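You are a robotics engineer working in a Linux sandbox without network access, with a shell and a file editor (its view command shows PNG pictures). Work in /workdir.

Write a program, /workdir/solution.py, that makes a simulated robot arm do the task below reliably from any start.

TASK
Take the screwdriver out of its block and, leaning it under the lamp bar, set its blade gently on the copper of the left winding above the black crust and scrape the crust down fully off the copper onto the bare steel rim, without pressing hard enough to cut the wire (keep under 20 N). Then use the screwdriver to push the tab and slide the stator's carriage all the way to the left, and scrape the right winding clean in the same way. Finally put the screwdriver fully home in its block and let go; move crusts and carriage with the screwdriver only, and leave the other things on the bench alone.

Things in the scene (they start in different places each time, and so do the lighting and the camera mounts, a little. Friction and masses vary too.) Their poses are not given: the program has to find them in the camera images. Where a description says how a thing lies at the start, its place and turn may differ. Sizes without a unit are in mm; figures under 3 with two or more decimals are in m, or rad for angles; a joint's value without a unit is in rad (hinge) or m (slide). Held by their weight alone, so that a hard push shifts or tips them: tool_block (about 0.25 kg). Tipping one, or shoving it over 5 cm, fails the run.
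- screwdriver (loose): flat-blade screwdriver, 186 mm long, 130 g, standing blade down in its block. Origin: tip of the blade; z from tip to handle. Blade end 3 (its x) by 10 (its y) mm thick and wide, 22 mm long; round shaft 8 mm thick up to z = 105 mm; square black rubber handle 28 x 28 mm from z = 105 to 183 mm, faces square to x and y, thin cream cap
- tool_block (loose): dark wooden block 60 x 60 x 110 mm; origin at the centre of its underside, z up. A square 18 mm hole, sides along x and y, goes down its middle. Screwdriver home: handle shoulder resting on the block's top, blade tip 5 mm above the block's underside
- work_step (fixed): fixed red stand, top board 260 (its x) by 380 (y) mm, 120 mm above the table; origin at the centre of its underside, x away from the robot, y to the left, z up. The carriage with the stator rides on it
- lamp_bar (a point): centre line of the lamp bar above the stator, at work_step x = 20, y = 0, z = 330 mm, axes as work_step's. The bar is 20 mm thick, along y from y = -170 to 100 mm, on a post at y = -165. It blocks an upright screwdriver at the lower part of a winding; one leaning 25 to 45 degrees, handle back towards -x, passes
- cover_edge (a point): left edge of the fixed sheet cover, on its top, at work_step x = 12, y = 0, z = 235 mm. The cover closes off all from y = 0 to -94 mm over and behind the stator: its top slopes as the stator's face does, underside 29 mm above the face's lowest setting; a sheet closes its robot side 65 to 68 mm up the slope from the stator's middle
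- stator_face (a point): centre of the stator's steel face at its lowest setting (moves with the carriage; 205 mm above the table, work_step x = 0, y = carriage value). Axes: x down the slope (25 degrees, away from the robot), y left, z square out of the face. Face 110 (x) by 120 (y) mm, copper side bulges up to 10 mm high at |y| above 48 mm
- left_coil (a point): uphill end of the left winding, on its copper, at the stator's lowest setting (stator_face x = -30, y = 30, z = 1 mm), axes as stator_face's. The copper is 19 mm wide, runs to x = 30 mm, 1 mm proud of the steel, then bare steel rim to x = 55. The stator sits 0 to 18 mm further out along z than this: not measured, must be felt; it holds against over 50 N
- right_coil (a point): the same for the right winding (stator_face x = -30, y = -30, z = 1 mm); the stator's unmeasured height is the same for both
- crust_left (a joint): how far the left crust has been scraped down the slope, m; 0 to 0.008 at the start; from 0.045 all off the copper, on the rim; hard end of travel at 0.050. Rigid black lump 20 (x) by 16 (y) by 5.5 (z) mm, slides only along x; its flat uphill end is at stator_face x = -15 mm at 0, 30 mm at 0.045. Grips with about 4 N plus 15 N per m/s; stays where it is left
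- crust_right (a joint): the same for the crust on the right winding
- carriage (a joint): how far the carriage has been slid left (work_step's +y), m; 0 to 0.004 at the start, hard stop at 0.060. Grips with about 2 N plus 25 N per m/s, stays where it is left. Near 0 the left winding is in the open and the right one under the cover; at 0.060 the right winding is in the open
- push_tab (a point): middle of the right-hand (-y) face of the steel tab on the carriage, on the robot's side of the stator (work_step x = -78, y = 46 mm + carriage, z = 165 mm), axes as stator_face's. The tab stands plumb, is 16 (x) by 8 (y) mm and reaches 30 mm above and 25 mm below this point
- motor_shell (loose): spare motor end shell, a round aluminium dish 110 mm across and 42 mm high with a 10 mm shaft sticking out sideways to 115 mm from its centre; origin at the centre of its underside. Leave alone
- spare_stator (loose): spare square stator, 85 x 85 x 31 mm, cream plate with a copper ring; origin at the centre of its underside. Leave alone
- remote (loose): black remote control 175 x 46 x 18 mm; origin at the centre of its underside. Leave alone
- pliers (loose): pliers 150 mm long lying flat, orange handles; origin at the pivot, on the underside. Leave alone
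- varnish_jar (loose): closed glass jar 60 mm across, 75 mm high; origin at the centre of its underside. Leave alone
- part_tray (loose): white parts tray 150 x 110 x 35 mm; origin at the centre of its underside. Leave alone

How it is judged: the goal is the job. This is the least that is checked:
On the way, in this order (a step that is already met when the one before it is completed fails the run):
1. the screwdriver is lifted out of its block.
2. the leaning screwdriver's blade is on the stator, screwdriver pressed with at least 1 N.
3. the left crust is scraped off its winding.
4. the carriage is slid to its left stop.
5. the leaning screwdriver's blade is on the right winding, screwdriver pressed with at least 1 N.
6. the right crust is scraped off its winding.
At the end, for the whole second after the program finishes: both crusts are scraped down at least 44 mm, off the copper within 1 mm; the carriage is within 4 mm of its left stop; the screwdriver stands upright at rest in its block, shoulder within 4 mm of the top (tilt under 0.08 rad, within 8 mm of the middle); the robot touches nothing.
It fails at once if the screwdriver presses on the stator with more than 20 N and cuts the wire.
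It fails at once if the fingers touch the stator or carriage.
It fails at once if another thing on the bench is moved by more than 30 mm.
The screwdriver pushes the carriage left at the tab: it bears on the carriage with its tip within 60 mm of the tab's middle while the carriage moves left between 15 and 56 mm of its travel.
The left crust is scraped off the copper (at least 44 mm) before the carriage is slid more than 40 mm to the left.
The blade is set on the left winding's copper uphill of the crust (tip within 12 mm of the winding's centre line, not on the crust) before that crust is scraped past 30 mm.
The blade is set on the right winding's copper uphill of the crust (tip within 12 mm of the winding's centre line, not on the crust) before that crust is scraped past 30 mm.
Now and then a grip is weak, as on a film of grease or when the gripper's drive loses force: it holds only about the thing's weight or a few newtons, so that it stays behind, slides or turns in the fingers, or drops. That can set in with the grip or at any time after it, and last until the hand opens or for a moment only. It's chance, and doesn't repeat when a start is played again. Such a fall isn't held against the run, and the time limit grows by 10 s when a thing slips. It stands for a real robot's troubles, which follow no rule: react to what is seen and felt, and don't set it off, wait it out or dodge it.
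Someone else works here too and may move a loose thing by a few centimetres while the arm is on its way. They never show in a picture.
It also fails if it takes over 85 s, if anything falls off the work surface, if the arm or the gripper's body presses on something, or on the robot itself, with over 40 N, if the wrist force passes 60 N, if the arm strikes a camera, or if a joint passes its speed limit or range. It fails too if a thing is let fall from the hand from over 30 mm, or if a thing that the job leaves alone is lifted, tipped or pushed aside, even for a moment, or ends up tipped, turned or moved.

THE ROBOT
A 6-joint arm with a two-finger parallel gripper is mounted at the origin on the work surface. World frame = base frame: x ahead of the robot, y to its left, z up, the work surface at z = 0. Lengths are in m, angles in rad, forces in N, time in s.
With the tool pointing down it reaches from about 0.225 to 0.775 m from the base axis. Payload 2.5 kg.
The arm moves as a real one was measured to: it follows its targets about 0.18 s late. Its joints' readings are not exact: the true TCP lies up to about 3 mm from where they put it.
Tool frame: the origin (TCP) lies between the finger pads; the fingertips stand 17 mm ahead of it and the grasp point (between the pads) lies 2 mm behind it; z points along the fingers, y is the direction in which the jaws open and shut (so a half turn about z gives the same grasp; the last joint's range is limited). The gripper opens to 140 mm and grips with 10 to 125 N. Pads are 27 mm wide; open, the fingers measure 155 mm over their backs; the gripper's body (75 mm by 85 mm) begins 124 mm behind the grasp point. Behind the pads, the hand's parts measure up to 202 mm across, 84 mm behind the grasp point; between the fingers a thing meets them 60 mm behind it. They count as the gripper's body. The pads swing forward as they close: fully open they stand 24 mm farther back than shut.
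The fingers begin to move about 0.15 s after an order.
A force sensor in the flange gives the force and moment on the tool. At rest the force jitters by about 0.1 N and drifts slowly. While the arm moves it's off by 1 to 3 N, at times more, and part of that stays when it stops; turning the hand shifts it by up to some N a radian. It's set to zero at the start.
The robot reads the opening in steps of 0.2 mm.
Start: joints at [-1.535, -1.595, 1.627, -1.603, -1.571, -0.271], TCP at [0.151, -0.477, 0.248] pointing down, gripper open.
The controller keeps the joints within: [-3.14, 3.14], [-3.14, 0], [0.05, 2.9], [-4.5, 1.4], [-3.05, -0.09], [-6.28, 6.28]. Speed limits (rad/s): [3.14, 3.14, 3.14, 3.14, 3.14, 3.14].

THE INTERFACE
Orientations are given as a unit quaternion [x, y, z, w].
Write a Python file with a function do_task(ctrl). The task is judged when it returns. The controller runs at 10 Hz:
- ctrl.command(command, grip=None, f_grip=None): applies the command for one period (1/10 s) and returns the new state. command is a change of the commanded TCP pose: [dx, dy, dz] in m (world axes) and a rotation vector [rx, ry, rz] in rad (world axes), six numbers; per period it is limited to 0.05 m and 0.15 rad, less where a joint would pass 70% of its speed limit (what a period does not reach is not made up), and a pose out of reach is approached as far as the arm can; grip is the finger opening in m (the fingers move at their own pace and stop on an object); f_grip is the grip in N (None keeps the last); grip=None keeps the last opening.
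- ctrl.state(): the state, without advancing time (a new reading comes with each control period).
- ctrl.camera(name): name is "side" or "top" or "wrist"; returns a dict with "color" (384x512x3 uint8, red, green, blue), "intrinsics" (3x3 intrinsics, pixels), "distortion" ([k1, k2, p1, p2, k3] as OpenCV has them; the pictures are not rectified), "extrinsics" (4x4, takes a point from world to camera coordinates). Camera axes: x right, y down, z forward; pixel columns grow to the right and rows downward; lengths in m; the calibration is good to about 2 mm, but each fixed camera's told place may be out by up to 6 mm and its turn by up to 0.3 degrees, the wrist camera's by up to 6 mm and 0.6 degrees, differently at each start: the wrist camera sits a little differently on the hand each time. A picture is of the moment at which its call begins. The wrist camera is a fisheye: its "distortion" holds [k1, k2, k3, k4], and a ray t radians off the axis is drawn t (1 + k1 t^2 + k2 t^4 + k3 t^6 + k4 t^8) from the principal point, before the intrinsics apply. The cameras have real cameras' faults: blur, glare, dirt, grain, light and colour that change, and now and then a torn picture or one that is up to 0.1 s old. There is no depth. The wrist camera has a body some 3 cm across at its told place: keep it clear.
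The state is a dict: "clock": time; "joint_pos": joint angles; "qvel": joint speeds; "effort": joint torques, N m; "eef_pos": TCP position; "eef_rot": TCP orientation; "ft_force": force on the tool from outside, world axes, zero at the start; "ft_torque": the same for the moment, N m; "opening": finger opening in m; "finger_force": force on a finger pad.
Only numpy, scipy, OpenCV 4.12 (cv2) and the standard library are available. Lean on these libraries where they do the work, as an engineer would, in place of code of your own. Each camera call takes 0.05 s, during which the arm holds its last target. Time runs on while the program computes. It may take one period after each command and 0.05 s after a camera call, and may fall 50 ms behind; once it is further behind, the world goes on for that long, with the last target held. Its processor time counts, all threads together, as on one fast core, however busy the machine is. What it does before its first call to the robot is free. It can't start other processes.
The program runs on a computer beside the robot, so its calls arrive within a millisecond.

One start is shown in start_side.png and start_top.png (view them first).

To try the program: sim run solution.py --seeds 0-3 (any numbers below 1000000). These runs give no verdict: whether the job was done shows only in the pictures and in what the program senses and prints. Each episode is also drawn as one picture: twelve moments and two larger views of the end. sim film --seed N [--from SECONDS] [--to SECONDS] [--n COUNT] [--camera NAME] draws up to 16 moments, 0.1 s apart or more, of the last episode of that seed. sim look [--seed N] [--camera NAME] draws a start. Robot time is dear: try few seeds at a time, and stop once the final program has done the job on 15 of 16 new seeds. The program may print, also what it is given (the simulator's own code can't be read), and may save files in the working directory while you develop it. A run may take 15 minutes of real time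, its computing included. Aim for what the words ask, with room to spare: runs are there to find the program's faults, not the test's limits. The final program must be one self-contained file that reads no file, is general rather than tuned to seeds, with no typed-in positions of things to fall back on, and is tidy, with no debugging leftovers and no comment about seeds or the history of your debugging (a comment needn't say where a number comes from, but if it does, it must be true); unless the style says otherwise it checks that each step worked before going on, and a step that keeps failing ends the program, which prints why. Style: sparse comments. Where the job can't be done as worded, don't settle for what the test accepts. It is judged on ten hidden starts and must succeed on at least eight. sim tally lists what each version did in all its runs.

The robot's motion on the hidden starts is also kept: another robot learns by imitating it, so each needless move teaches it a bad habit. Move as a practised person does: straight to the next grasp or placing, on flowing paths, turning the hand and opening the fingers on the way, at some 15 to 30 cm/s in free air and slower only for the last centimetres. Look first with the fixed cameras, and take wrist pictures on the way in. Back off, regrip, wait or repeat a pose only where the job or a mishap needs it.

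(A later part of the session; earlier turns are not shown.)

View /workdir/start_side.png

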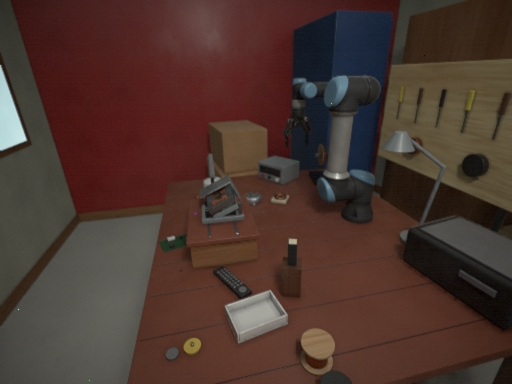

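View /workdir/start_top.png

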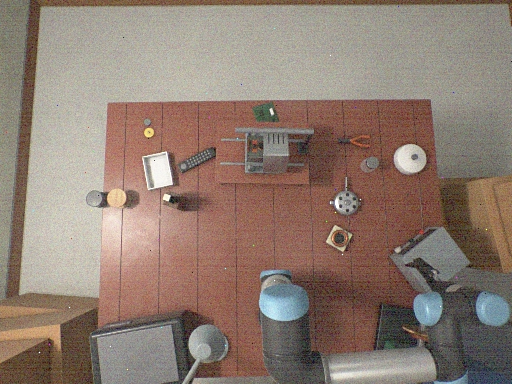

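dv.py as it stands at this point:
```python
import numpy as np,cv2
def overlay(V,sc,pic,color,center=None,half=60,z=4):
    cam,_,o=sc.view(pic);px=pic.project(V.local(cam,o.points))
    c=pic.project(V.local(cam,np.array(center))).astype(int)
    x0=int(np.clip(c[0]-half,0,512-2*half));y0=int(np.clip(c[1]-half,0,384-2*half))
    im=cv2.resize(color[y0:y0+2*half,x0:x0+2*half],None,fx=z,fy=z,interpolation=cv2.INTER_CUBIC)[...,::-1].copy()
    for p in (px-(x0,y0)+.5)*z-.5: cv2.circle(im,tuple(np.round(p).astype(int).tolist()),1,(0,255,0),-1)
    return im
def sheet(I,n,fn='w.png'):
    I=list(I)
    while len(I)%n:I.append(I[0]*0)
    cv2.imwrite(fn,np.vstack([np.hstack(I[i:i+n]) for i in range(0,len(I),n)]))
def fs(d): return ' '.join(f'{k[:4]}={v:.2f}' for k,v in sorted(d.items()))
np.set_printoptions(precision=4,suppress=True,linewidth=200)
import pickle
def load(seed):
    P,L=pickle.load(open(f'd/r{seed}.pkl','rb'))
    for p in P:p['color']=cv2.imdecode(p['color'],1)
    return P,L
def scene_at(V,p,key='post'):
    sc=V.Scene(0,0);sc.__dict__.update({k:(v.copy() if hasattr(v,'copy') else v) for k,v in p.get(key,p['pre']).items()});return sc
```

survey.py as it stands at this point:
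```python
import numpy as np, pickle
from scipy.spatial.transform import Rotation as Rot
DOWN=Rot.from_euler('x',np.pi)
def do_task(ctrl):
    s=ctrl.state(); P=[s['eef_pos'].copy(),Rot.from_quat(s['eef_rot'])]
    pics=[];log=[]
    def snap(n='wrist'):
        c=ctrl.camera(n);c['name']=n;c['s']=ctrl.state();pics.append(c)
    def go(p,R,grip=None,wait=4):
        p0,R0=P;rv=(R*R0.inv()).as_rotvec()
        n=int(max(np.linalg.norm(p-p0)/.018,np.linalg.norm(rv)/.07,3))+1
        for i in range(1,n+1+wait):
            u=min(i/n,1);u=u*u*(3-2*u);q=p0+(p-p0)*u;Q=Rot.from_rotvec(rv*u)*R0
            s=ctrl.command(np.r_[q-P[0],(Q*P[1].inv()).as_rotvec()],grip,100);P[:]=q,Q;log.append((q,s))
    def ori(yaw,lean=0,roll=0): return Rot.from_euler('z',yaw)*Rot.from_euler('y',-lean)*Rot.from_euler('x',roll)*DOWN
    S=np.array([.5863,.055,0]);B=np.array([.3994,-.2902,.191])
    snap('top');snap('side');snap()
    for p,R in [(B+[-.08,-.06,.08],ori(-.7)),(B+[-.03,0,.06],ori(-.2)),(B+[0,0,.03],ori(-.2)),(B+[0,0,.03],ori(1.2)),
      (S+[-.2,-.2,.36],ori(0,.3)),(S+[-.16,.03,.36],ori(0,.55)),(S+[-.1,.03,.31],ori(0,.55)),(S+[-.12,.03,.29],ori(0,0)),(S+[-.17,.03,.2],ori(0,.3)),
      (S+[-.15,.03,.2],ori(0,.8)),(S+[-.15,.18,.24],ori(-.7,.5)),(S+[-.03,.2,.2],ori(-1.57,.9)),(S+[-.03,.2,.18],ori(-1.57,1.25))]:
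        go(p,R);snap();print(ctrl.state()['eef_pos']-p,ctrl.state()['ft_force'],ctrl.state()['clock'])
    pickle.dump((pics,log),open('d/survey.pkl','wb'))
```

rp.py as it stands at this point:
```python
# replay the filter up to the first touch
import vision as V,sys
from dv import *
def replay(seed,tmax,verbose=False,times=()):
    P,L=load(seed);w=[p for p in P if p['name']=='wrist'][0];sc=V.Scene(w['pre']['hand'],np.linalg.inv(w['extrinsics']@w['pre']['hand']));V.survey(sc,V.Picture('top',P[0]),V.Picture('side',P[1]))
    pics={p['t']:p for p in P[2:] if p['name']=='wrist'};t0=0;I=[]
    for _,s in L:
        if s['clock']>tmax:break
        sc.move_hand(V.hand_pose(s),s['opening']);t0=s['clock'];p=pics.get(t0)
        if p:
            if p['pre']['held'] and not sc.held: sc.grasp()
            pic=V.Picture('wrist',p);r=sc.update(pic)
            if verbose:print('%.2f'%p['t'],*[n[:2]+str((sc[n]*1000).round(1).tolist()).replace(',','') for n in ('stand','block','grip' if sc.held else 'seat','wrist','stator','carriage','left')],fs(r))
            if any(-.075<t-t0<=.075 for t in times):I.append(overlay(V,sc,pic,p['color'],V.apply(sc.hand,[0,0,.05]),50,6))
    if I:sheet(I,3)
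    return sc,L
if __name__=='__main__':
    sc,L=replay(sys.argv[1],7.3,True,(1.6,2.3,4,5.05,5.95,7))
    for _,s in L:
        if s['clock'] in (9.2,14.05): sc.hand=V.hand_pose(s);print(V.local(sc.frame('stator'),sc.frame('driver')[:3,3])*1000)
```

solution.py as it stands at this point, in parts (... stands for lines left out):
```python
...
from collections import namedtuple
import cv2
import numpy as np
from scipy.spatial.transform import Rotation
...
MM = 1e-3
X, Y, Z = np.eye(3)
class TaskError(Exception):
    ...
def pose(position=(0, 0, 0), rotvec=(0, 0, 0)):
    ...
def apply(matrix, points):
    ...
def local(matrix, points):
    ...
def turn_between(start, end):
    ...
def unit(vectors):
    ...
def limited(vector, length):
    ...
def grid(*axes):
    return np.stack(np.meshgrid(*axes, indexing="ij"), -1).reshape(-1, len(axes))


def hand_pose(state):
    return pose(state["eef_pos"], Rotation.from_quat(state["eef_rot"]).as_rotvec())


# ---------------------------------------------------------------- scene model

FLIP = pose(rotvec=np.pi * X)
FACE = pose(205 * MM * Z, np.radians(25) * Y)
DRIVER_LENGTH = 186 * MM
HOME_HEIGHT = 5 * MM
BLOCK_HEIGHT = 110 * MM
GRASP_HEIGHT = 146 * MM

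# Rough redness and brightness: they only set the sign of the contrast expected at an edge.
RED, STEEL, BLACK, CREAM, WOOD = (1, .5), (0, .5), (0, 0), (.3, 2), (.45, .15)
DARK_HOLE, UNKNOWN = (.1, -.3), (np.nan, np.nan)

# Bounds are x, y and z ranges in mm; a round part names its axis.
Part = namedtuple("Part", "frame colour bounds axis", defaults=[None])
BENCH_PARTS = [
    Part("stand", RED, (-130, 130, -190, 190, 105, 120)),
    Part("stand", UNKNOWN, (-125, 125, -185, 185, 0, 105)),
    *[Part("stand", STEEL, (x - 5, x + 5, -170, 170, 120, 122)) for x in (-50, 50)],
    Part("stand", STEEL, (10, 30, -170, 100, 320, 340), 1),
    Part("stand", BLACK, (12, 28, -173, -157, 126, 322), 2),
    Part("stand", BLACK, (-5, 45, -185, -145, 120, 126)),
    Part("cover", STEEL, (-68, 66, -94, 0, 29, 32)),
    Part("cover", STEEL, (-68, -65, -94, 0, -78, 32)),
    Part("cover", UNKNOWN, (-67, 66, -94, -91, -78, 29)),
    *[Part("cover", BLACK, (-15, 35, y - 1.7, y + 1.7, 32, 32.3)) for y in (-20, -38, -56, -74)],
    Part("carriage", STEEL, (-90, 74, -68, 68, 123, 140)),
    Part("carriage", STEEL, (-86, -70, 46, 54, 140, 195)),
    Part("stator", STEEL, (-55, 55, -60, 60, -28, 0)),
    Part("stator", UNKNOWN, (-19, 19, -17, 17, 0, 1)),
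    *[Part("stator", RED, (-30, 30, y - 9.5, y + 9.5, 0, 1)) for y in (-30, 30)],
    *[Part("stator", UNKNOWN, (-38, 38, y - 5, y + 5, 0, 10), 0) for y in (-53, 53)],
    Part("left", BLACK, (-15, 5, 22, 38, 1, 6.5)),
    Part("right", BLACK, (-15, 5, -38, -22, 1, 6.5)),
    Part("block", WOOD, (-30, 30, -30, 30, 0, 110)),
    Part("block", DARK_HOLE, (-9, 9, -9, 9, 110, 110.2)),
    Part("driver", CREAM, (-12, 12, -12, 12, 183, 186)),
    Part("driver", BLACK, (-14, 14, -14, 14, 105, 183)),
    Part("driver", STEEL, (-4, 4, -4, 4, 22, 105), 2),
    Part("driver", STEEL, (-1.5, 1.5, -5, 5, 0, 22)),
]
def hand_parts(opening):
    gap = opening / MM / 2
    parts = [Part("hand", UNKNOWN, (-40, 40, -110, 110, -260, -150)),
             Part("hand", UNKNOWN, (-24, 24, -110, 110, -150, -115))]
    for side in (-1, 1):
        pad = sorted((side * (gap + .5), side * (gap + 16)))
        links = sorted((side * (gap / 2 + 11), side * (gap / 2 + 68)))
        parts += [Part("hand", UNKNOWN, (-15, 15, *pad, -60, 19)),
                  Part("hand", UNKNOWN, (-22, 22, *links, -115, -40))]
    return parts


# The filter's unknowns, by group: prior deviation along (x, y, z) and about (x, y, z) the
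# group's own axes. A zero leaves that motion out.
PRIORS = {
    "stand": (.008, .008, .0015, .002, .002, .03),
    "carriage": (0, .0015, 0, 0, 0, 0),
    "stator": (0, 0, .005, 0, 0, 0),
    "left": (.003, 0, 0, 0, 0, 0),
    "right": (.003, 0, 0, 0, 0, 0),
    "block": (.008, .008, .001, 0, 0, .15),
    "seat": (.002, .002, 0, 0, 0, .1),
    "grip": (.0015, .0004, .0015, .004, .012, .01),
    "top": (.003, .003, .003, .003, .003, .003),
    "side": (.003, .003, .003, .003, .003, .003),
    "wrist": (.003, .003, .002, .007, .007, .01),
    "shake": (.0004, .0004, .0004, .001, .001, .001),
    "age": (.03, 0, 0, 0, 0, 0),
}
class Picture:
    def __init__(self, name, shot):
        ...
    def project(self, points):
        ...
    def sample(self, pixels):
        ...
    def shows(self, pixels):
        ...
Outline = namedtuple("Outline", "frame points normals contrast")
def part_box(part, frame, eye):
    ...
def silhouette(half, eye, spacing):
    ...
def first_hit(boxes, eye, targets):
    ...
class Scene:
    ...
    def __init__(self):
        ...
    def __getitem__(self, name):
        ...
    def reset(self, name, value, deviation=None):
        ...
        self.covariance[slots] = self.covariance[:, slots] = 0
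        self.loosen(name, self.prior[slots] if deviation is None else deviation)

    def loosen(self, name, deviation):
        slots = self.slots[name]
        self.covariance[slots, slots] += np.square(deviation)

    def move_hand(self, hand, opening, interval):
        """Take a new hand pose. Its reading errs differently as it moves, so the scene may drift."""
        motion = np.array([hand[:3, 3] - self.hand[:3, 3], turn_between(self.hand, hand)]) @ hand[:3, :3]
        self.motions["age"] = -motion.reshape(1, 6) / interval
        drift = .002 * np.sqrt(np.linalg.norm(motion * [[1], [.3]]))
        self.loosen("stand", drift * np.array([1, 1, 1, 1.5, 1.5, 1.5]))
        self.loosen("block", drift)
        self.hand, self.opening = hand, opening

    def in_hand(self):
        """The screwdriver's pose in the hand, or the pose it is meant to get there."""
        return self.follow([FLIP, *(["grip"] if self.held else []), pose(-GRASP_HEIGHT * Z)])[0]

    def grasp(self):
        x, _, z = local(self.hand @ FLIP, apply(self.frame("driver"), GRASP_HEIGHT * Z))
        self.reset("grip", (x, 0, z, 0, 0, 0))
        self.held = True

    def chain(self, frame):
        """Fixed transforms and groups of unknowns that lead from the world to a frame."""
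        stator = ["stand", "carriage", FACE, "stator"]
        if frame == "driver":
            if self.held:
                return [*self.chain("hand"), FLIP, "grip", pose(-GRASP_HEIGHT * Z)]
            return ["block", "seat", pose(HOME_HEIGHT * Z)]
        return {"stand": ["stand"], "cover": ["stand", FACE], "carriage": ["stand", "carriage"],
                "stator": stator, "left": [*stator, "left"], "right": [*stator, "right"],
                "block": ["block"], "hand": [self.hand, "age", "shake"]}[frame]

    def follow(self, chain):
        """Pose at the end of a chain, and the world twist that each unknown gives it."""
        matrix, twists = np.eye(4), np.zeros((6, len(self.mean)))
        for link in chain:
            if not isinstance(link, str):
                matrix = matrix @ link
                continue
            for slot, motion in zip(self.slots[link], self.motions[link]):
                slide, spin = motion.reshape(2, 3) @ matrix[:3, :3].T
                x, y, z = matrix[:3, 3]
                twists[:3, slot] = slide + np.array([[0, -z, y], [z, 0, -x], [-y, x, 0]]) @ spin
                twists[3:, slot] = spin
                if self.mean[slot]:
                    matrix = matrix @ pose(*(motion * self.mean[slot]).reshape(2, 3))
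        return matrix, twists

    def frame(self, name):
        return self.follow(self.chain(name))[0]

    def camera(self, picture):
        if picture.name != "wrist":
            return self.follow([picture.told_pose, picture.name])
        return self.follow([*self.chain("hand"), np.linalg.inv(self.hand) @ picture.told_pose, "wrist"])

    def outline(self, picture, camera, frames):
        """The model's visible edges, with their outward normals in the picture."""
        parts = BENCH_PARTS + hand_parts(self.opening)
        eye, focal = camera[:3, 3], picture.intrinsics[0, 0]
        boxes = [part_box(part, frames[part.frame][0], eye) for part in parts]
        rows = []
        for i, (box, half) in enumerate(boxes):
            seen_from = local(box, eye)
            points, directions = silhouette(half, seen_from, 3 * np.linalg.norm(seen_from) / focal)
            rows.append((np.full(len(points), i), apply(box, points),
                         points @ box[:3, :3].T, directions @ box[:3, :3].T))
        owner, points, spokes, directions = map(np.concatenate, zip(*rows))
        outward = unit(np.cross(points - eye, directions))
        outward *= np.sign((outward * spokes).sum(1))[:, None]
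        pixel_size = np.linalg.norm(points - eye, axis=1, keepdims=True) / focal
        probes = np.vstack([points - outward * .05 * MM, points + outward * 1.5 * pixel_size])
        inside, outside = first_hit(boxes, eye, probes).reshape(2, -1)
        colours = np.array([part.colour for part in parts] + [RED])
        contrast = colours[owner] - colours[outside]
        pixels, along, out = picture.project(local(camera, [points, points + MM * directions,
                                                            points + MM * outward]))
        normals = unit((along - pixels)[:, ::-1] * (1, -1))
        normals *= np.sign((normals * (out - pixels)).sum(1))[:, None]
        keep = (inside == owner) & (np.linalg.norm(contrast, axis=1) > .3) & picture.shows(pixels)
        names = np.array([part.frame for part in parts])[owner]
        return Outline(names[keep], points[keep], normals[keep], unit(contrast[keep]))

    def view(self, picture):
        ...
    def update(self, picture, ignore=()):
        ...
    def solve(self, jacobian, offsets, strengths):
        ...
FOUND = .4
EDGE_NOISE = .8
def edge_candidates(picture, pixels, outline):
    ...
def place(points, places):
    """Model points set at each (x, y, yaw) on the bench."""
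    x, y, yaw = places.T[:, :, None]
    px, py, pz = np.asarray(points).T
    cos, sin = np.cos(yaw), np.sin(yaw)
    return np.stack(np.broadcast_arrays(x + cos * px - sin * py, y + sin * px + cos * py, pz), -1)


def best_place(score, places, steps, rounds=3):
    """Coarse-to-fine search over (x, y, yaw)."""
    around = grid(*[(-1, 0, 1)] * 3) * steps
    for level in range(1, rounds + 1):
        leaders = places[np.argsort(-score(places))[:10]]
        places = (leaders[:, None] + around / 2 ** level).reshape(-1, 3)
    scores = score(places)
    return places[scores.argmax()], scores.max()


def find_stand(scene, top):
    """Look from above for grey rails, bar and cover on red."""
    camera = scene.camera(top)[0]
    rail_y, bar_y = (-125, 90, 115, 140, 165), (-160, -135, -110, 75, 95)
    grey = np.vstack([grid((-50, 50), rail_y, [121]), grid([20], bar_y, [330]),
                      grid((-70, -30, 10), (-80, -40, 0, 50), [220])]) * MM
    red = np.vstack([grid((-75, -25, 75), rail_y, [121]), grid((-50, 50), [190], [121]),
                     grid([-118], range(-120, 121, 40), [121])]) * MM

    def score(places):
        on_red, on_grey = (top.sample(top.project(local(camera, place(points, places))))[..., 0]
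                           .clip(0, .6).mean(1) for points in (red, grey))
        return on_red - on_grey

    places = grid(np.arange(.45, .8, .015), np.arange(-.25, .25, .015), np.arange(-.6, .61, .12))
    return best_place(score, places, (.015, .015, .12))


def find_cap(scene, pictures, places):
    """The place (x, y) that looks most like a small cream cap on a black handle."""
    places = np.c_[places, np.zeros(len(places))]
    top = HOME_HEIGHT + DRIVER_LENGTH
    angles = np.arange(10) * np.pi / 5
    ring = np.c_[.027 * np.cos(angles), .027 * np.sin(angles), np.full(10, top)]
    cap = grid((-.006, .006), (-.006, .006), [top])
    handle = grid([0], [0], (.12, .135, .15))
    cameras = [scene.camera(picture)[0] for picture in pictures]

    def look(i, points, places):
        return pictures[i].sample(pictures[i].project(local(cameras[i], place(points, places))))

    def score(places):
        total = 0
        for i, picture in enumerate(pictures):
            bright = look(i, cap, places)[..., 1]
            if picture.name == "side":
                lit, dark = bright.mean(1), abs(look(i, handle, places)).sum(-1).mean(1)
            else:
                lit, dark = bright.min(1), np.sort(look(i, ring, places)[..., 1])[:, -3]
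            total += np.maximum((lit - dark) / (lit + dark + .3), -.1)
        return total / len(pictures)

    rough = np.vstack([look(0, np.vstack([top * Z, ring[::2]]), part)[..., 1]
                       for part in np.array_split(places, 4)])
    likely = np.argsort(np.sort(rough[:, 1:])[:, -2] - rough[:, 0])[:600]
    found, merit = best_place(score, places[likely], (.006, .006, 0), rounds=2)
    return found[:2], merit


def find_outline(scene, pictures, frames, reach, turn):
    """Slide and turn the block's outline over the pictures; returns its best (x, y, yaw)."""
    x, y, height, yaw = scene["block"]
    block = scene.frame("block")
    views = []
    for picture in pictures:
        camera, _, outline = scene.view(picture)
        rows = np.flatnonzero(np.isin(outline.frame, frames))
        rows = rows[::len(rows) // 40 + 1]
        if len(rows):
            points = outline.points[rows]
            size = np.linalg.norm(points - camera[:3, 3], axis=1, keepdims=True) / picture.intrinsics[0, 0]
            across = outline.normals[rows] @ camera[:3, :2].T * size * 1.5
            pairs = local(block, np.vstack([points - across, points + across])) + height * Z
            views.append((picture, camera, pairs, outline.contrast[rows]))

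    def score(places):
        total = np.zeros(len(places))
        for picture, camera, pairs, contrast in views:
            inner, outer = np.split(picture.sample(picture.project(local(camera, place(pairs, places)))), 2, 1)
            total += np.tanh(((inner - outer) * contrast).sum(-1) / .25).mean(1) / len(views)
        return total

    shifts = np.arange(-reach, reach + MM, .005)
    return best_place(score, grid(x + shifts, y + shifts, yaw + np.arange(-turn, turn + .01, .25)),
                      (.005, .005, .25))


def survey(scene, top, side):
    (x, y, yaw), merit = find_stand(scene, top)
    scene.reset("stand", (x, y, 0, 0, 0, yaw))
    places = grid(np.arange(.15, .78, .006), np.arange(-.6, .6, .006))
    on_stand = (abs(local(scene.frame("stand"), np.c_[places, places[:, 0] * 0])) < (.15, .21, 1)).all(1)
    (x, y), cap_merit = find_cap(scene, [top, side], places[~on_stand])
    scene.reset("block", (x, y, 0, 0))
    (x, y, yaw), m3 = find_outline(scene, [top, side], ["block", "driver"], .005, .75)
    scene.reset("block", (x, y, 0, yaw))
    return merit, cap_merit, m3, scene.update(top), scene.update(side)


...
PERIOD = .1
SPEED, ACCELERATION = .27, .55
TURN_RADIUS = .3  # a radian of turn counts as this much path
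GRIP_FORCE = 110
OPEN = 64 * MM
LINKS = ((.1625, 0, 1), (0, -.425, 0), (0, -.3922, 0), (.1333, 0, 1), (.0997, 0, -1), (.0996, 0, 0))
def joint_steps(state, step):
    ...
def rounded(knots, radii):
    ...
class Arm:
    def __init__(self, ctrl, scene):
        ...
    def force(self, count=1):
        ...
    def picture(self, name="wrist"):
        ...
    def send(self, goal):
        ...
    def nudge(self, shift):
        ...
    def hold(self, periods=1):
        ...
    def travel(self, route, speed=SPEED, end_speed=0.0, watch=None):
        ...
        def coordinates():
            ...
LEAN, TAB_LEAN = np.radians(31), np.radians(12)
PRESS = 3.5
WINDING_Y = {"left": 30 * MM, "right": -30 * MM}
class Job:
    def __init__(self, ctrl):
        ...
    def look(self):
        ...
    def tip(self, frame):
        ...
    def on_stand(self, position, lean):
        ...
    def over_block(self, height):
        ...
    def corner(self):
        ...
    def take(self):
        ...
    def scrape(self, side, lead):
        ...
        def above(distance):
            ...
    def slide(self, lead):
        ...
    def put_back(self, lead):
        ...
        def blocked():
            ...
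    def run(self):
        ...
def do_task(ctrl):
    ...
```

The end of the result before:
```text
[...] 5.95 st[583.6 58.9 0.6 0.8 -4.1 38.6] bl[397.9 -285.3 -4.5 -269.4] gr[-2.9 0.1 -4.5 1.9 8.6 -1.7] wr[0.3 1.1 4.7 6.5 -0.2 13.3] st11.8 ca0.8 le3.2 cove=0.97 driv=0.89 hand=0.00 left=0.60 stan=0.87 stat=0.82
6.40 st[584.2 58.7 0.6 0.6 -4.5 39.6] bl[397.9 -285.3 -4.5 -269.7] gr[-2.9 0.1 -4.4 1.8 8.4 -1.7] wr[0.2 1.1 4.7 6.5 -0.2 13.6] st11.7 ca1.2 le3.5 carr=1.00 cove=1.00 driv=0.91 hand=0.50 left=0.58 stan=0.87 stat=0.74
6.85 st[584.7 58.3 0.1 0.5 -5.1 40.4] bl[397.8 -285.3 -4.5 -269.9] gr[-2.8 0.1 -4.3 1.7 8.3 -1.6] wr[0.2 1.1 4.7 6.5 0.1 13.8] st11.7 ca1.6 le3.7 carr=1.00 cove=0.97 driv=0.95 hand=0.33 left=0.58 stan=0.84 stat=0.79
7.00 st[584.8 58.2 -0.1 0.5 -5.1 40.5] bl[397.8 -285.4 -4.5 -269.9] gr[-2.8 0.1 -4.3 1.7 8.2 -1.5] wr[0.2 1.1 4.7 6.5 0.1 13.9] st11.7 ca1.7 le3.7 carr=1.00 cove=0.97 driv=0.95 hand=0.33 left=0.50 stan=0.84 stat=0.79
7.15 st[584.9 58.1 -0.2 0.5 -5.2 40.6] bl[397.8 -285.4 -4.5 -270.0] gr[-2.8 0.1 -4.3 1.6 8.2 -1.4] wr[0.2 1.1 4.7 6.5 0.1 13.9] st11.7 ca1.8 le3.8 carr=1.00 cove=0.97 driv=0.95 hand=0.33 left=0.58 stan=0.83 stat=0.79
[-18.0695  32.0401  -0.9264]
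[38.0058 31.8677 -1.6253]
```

```bash
cd /workdir; cat > ba.py <<'E'
from dv import *
import types,sys
src=open('vision.py').read().replace('contrast unsigned"','contrast unsigned owner"').replace('unit(contrast), unsigned)','unit(contrast), unsigned, owner)')
V=types.ModuleType('V');exec(src,V.__dict__)
P,L=load(3);Q={s['clock']:s for _,s in L}
views=[(p,Q[p['t']],p['pre']['held']) for p in P[4:] if p['t']<7.2][::2]+[(p,p['s'],False) for p in pickle.load(open('d/survey.pkl','rb'))[0][3:]]
sc=V.Scene(P[2]['pre']['hand'],np.linalg.inv(P[2]['extrinsics']@P[2]['pre']['hand']));V.survey(sc,V.Picture('top',P[0]),V.Picture('side',P[1]));sc.mean[sc.slots['wrist']]=[0,0,0,.003,0,.015]
n=len(sc.mean);NP=len(V.BENCH_PARTS);ex=np.zeros(10+6*NP);B0=list(V.BENCH_PARTS);m0=sc.mean.copy()
free={2:range(6),3:range(6),5:range(4),6:range(6),7:[1],8:[4],10:range(4),11:range(4),12:range(4),13:range(4),14:range(6),16:[4],27:range(4),28:range(4),4:[2,3]}
sb=np.full((NP,6),1e-6)
for k,v in free.items(): sb[k,list(v)]=.0015
pri=np.r_[sc.prior,.01,3,3,.01,[.003]*6,sb.ravel()]
for it in range(10):
    H=np.diag(1/pri**2);g=-np.r_[sc.mean-m0,ex]/pri**2;R=[]
    V.BENCH_PARTS[:]=[b._replace(bounds=tuple(np.array(b.bounds)+1000*e)) for b,e in zip(B0,ex[10:].reshape(-1,6))]
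    for p,s,held in views:
        pic=V.Picture('wrist',p);pic.intrinsics[[0,1],[0,1]]*=1+ex[0];pic.intrinsics[:2,2]+=ex[1:3];pic.distortion[0]+=ex[3]
        M=V.pose(rotvec=np.pi*V.Z);tw=[]
        for q,d,a,al in zip(s['joint_pos'],(.1625,0,0,.1333,.0997,.0996),(0,-.425,-.3922,0,0,0),(1,0,0,1,-1,0)):
            tw.append(np.r_[np.cross(M[:3,3],M[:3,2]),M[:3,2]]);M=M@V.pose(d*V.Z,q*V.Z)@V.pose(a*V.X,al*np.pi/2*V.X)
        tw=np.array(tw).T;e=tw@ex[4:10];pic.told_pose=V.pose(e[:3],e[3:])@pic.told_pose
        sc.held=held;sc.opening=s['opening'];cam,T,o=sc.view(pic)
        px,*mv=pic.project(V.local(cam,o.points+np.vstack([np.zeros(3),np.eye(3)*1e-4])[:,None]));sl=((mv-px)*o.normals).sum(-1).T/1e-4;W=np.hstack([sl,np.cross(o.points,sl)])
        J=np.zeros((len(px),len(pri)))
        for f in T:J[o.frame==f,:n]=W[o.frame==f]@T[f]
        d=px-pic.intrinsics[:2,2];rad=(d*o.normals).sum(1);J[:,n]=rad;J[:,n+1:n+3]=o.normals;J[:,n+3]=rad*(d**2).sum(1)/198**2
        fx=~((o.frame=='hand')|((o.frame=='driver')&held));J[fx,n+4:n+10]=-W[fx]@tw
        for k in free:
            r=np.flatnonzero(o.owner==k);b=V.BENCH_PARTS[k];F=sc.follow(sc.chain(b.frame,sc.hand_at(pic)))[0];bb=np.reshape(b.bounds,(3,2))/1000
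            u=(V.local(F,o.points[r])-bb[:,0])/(bb[:,1]-bb[:,0]);s3=sl[r]@F[:3,:3]
            J[r,n+10+6*k:n+16+6*k]=np.stack([s3*(1-u),s3*u],-1).reshape(-1,6)
        off,st=V.edge_candidates(pic,px,o);st[o.frame=='hand']=0;m=st/(1+(off/max(3-it*.6,.7))**2/2)**2;b=m.argmax(1);i=np.arange(len(b));w=m[i,b];r=off[i,b]
        H+=(J.T*w)@J;g+=(J.T*w)@r;R.append(np.median(abs(r[w>0])))
    dx=np.linalg.solve(H,g);sc.mean+=dx[:n];ex+=dx[n:]
print(np.round(R,2));print('intr',ex[:4],'joints',ex[4:10])
for k in sc.slots:print(k,(sc[k]*1000).round(1))
for k in free:print(k,B0[k].frame,B0[k].bounds,np.round(V.BENCH_PARTS[k].bounds,1))
E
python3 ba.py
```

```text
[0.27 0.29 0.34 0.35 0.43 0.32 0.39 0.3  0.18 0.2  0.31 0.32 0.36 0.34 0.28 0.28 0.32 0.25 0.16 0.14 0.16 0.15 0.27 0.32 0.18 0.29 0.17 0.17 0.31 0.24 0.24 0.22 0.23 0.3 ]
intr [ 0.0002 -0.1129 -0.084   0.0006] joints [-0.0002  0.0033 -0.0032 -0.0019  0.002   0.001 ]
stand [585.8  57.8  -0.6   0.3  -0.1  34.1]
carriage 2.3
stator 12.3
left 3.2
right 3.3
block [ 398.4 -287.5   -0.5 -277.7]
seat [0.3 0.1 1.9]
grip [-1.9  0.  -0.1  0.9  1.4 -0.8]
top [-0.4  0.7  1.8 -0.5 -0.3 -0.4]
side [-0.8 -0.1  0.8 -0.4 -0.3 -0.6]
wrist [-0.4  0.7  2.1  4.2  2.1 20.6]
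shake [-0.2 -0.2  0.1  0.2 -0.1  0.1]
2 stand (-55, -45, -170, 170, 120, 122) [ -55.9  -44.7 -170.9  170.1  120.5  122.9]
3 stand (45, 55, -170, 170, 120, 122) [  44.5   55.2 -170.6  169.7  120.3  122.8]
5 stand (12, 28, -173, -157, 126, 322) [   9.5   29.9 -172.8 -158.8  126.   322. ]
6 stand (-5, 45, -185, -145, 120, 126) [  -5.4   44.1 -185.2 -145.8  120.   125.9]
7 cover (-68, 66, -94, 0, 29, 32) [-68.   68.6 -94.   -0.   29.   32. ]
8 cover (-68, -65, -94, 0, -78, 32) [-68.  -65.  -94.    0.  -84.2  32. ]
10 cover (-15, 35, -21.7, -18.3, 32, 32.3) [-14.5  34.8 -23.1 -18.4  32.   32.3]
11 cover (-15, 35, -39.7, -36.3, 32, 32.3) [-14.7  35.  -41.3 -36.1  32.   32.3]
12 cover (-15, 35, -57.7, -54.3, 32, 32.3) [-14.6  35.  -59.4 -54.1  32.   32.3]
13 cover (-15, 35, -75.7, -72.3, 32, 32.3) [-14.7  35.  -77.5 -72.1  32.   32.3]
14 carriage (-90, 74, -68, 68, 123, 140) [-89.7  73.9 -68.8  67.7 123.1 141.2]
16 stator (-55, 55, -60, 60, -28, 0) [-55.  55. -60.  60. -28.  -0.]
27 driver (-12, 12, -12, 12, 183, 186) [-11.9  12.4 -11.6  12.3 183.  186. ]
28 driver (-14, 14, -14, 14, 105, 183) [-13.1  13.3 -13.6  13.3 105.  183. ]
4 stand (10, 30, -170, 100, 320, 340) [  10.    30.  -173.4  101.1  320.   340. ]
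```

```bash
cd /workdir; python3 - <<'E'
s=open('vision.py').read()
for a,b in [("170, 120, 122)","170, 120, 123)"),("(12, 28, -173, -157, 126, 322), 2)","(12, 28, -173, -157, 126, 322))"),("(-68, 66, -94","(-68, 68, -94"),("0, -78, 32)","0, -85, 32)"),("(-67, 66, -94, -91, -78, 29)","(-67, 68, -94, -91, -85, 29)"),
 ("y - 1.7, y + 1.7, 32, 32.3)) for y in (-20, -38, -56, -74)","y - 2, y + 2, 32, 32.3)) for y in (-20.5, -38.5, -56.5, -74.5)"),("(-14, 14, -14, 14, 105, 183)","(-13.4, 13.4, -13.4, 13.4, 105, 183)"),
 ("gap = max(opening / MM / 2, 14)","gap = opening / MM / 2 + .8"),
 ('''    "stand": (.008, .008, .0015, .002, .002, .03),''','''    "joints": (.003, .003, .003, .003, .003, .003),
    "stand": (.008, .008, 0, 0, 0, .03),'''),('(.008, .008, .001, 0, 0, .15)','(.008, .008, 0, 0, 0, .15)'),
 ('"wrist": (.003, .003, .002, .007, .007, .01)','"wrist": (.003, .003, .003, .007, .007, .012)'),
 ("(x, y, 0, 0, 0, yaw)","(x, y, yaw)"),("(x, y, 0, 0))","(x, y, 0))"),("(x, y, 0, yaw)","(x, y, yaw)"),('x, y, height, yaw = scene["block"]','x, y, yaw = scene["block"]'),(" + height * Z\n","\n"),
 ('self.follow([picture.told_pose, picture.name])','self.follow(["joints", picture.told_pose, picture.name])'),
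 ('camera = scene.camera(top)[0]','camera = scene.eye(top)'),('[scene.camera(picture)[0] for','[scene.eye(picture) for'),('views.append((picture, camera,','views.append((picture, scene.eye(picture),'),
 ('''    def outline(self''','''    def eye(self, picture):
        """The camera's pose in bench coordinates."""
        return np.linalg.inv(self.frame("bench")) @ self.camera(picture)[0]

    def outline(self'''),
 ('''

# ---------------------------------------------------------------- scene model''','''

def joint_twists(angles):
    """World twist (slide, spin) of each of the arm's joints, from the UR5e's link sizes."""
    links = ((.1625, 0, 1), (0, -.425, 0), (0, -.3922, 0), (.1333, 0, 1), (.0997, 0, -1), (.0996, 0, 0))
    link, twists = pose(rotvec=np.pi * Z), []
    for angle, (offset, length, bend) in zip(angles, links):
        twists.append(np.r_[np.cross(link[:3, 3], link[:3, 2]), link[:3, 2]])
        link = link @ pose(offset * Z, angle * Z) @ pose(length * X, bend * np.pi / 2 * X)
    return np.array(twists)


# ---------------------------------------------------------------- scene model'''),
 ]:
    assert a in s,a; s=s.replace(a,b)
a=s.index("    def move_hand");b=s.index("    def in_hand")
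s=s[:a]+'''    def move_hand(self, state):
        self.hand, self.opening = hand_pose(state), state["opening"]
        self.motions["joints"] = joint_twists(state["joint_pos"])
        self.loosen("joints", 1e-4)
        self.loosen("wrist", 4e-5)

'''+s[b:]
a=s.index('        stator = ["stand"');b=s.index("    def follow")
s=s[:a]+'''        stand, block = ["joints", "stand"], ["joints", "block"]
        stator = [*stand, "carriage", FACE, "stator"]
        if self.held:
            driver = [hand, "shake", FLIP, "grip", pose(-GRASP_HEIGHT * Z)]
        else:
            driver = [*block, "seat", pose(HOME_HEIGHT * Z)]
        return {"bench": ["joints"], "stand": stand, "cover": [*stand, FACE], "carriage": [*stand, "carriage"],
                "stator": stator, "left": [*stator, "left"], "right": [*stator, "right"],
                "block": block, "driver": driver, "hand": [hand, "shake"]}[frame]

'''+s[b:]
s=s.replace('''    def chain(self''','''    def feel(self, frame, direction, distance, deviation):
        """Take in a contact: the tip is this far along a direction of the frame."""
        (driver, driver_twists), (base, base_twists) = (
            self.follow(self.chain(name, self.hand)) for name in ("driver", frame))
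        tip, axis = driver[:3, 3], base[:3, :3] @ direction
        row = np.r_[axis, np.cross(tip, axis)] @ (driver_twists - base_twists)
        shared = self.covariance @ row
        gain = shared / (row @ shared + deviation ** 2)
        self.mean += gain * (distance - local(base, tip) @ direction)
        self.covariance -= np.outer(gain, shared)

    def chain(self''')
open('vision.py','w').write(s)
s=open('rp.py').read().replace("V.hand_pose(s),s['opening'])","s)").replace("('stand',","('joints','stand',")
open('rp.py','w').write(s)
E
python3 rp.py 3 | awk 'NR%3==0||NR>42'
```

```text
0.50 jo[0.9 -0.7 1.0 1.5 -0.3 -1.2] st[582.7 60.1 36.9] bl[395.1 -283.7 -310.3] se[0.4 -0.0 -13.1] wr[0.0 0.0 0.6 1.8 0.8 6.0] st13.2 ca2.8 le3.8 bloc=0.90 driv=1.00 hand=0.94
0.95 jo[2.8 -0.0 1.4 1.6 0.3 -3.5] st[583.4 60.6 37.7] bl[395.4 -285.7 -269.3] se[1.2 1.7 -32.3] wr[-0.1 0.3 1.1 2.7 0.5 9.1] st13.2 ca2.7 le3.8 bloc=0.90 driv=0.84 hand=1.00 stan=0.61
1.40 jo[1.7 0.7 1.0 1.0 -0.2 -5.6] st[584.3 60.2 36.4] bl[396.4 -285.9 -266.6] se[1.0 1.5 -27.3] wr[-0.4 0.2 1.1 2.3 2.0 10.7] st13.1 ca2.6 le3.8 bloc=0.89 carr=0.60 cove=0.58 driv=0.79 hand=1.00 stan=0.59
1.85 jo[0.3 0.8 0.3 0.8 -1.2 -7.1] st[584.8 60.6 31.7] bl[397.3 -285.5 -270.2] se[0.7 1.0 -25.7] wr[-0.8 0.2 1.1 2.5 3.6 11.0] st12.3 ca2.3 le3.9 bloc=0.90 carr=0.91 cove=0.51 driv=0.63 hand=1.00 stan=0.58 stat=0.56
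2.30 jo[-1.3 -1.0 0.5 2.4 -2.4 -8.7] st[585.9 59.7 29.8] bl[398.5 -286.2 -273.8] se[0.7 0.9 -20.0] wr[-1.1 0.0 0.9 1.8 5.0 11.8] st12.1 ca2.2 le3.9 bloc=0.93 carr=0.08 cove=0.16 driv=0.73 hand=1.00 stan=0.72 stat=0.67
2.75 jo[-1.7 -1.6 0.5 3.2 -2.8 -9.3] st[586.4 59.4 30.1] bl[398.9 -286.6 -273.9] se[0.7 0.9 -15.6] wr[-1.1 -0.0 0.6 1.6 5.1 11.7] st12.2 ca2.2 le3.9 bloc=0.88 carr=0.00 cove=0.00 driv=0.93 hand=1.00 stan=0.78
3.70 jo[-1.6 -1.8 0.7 2.4 -1.7 -9.4] st[586.1 59.4 30.2] bl[398.5 -286.5 -275.2] gr[-1.6 0.1 0.1 -0.2 3.3 -0.4] wr[-0.8 0.3 0.6 3.0 4.1 11.7] st12.2 ca2.2 le3.9 bloc=0.94 carr=0.08 cove=0.00 driv=0.98 hand=0.50 stan=0.76
4.15 jo[-1.4 -1.9 0.8 2.1 -1.4 -9.7] st[586.0 59.4 30.4] bl[398.4 -286.5 -276.3] gr[-1.5 0.1 0.4 -0.1 4.6 -0.9] wr[-0.8 0.3 0.6 3.1 3.9 11.5] st12.1 ca2.2 le3.9 bloc=0.94 carr=0.00 cove=0.23 driv=0.86 hand=1.00 stan=0.60 stat=0.50
4.60 jo[-1.3 -1.7 0.8 2.3 -1.3 -9.7] st[585.9 59.4 30.3] bl[398.4 -286.5 -277.0] gr[-1.5 0.1 0.7 0.0 6.1 -1.1] wr[-0.9 0.2 0.5 2.9 4.3 11.3] st11.8 ca2.0 le2.9 bloc=0.88 carr=0.64 cove=0.73 driv=0.90 hand=0.83 left=0.83 stan=0.62 stat=0.85
5.05 jo[-0.7 -1.7 0.2 1.7 -0.9 -9.7] st[585.3 59.4 31.0] bl[398.0 -286.4 -277.5] gr[-1.4 0.2 0.9 0.1 6.3 -1.0] wr[-0.9 0.5 0.4 3.9 4.6 11.2] st11.6 ca1.4 le3.0 bloc=0.91 carr=0.91 cove=0.81 driv=0.80 hand=1.00 left=0.40 stan=0.80 stat=0.86
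5.50 jo[-0.7 -2.1 0.0 1.8 -1.1 -10.0] st[585.3 59.2 31.6] bl[398.0 -286.4 -277.8] gr[-1.3 0.2 0.9 0.2 6.0 -1.0] wr[-0.9 0.6 0.5 4.3 4.3 11.2] st11.8 ca1.3 le2.9 carr=0.83 cove=0.97 driv=0.82 hand=1.00 left=0.80 stan=0.71 stat=0.91
5.95 jo[-0.9 -2.6 0.0 3.2 -0.8 -10.2] st[585.4 58.5 32.0] bl[398.2 -286.9 -278.0] gr[-1.3 0.1 0.9 0.8 6.5 -1.0] wr[-0.7 0.5 0.8 3.8 3.2 11.4] st11.8 ca1.5 le3.0 cove=0.98 driv=0.88 hand=0.00 left=0.50 stan=0.67 stat=0.82
6.40 jo[-1.1 -2.9 0.6 3.6 -0.1 -10.4] st[585.6 58.1 32.2] bl[398.3 -287.3 -278.3] gr[-1.3 0.1 1.0 1.3 6.8 -0.7] wr[-0.5 0.5 0.9 4.0 2.4 11.6] st11.8 ca1.9 le3.2 carr=1.00 cove=1.00 driv=0.89 hand=0.50 left=0.58 stan=0.58 stat=0.76
6.85 jo[-1.1 -3.3 1.2 3.5 -0.1 -10.5] st[585.7 57.9 32.5] bl[398.4 -287.5 -278.5] gr[-1.2 0.2 1.1 1.3 7.2 -0.2] wr[-0.5 0.4 0.9 3.8 2.5 11.8] st11.8 ca2.2 le3.4 carr=1.00 cove=0.96 driv=0.89 hand=0.33 left=0.58 stan=0.57 stat=0.75
7.00 jo[-1.1 -3.3 1.3 3.5 -0.1 -10.5] st[585.8 57.8 32.6] bl[398.4 -287.5 -278.5] gr[-1.2 0.2 1.2 1.3 7.3 -0.1] wr[-0.5 0.4 1.0 3.7 2.5 11.8] st11.8 ca2.2 le3.4 carr=1.00 cove=0.96 driv=0.87 hand=0.33 left=0.58 stan=0.57 stat=0.75
7.15 jo[-1.1 -3.4 1.5 3.5 -0.1 -10.6] st[585.8 57.8 32.7] bl[398.4 -287.5 -278.6] gr[-1.2 0.2 1.2 1.3 7.4 0.0] wr[-0.5 0.4 1.0 3.7 2.5 11.9] st11.8 ca2.3 le3.4 carr=1.00 cove=0.96 driv=0.89 hand=0.17 left=0.58 stan=0.57 stat=0.74
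[-22.1732  32.0517   3.3692]
[33.8996 32.0215  3.0445]
```

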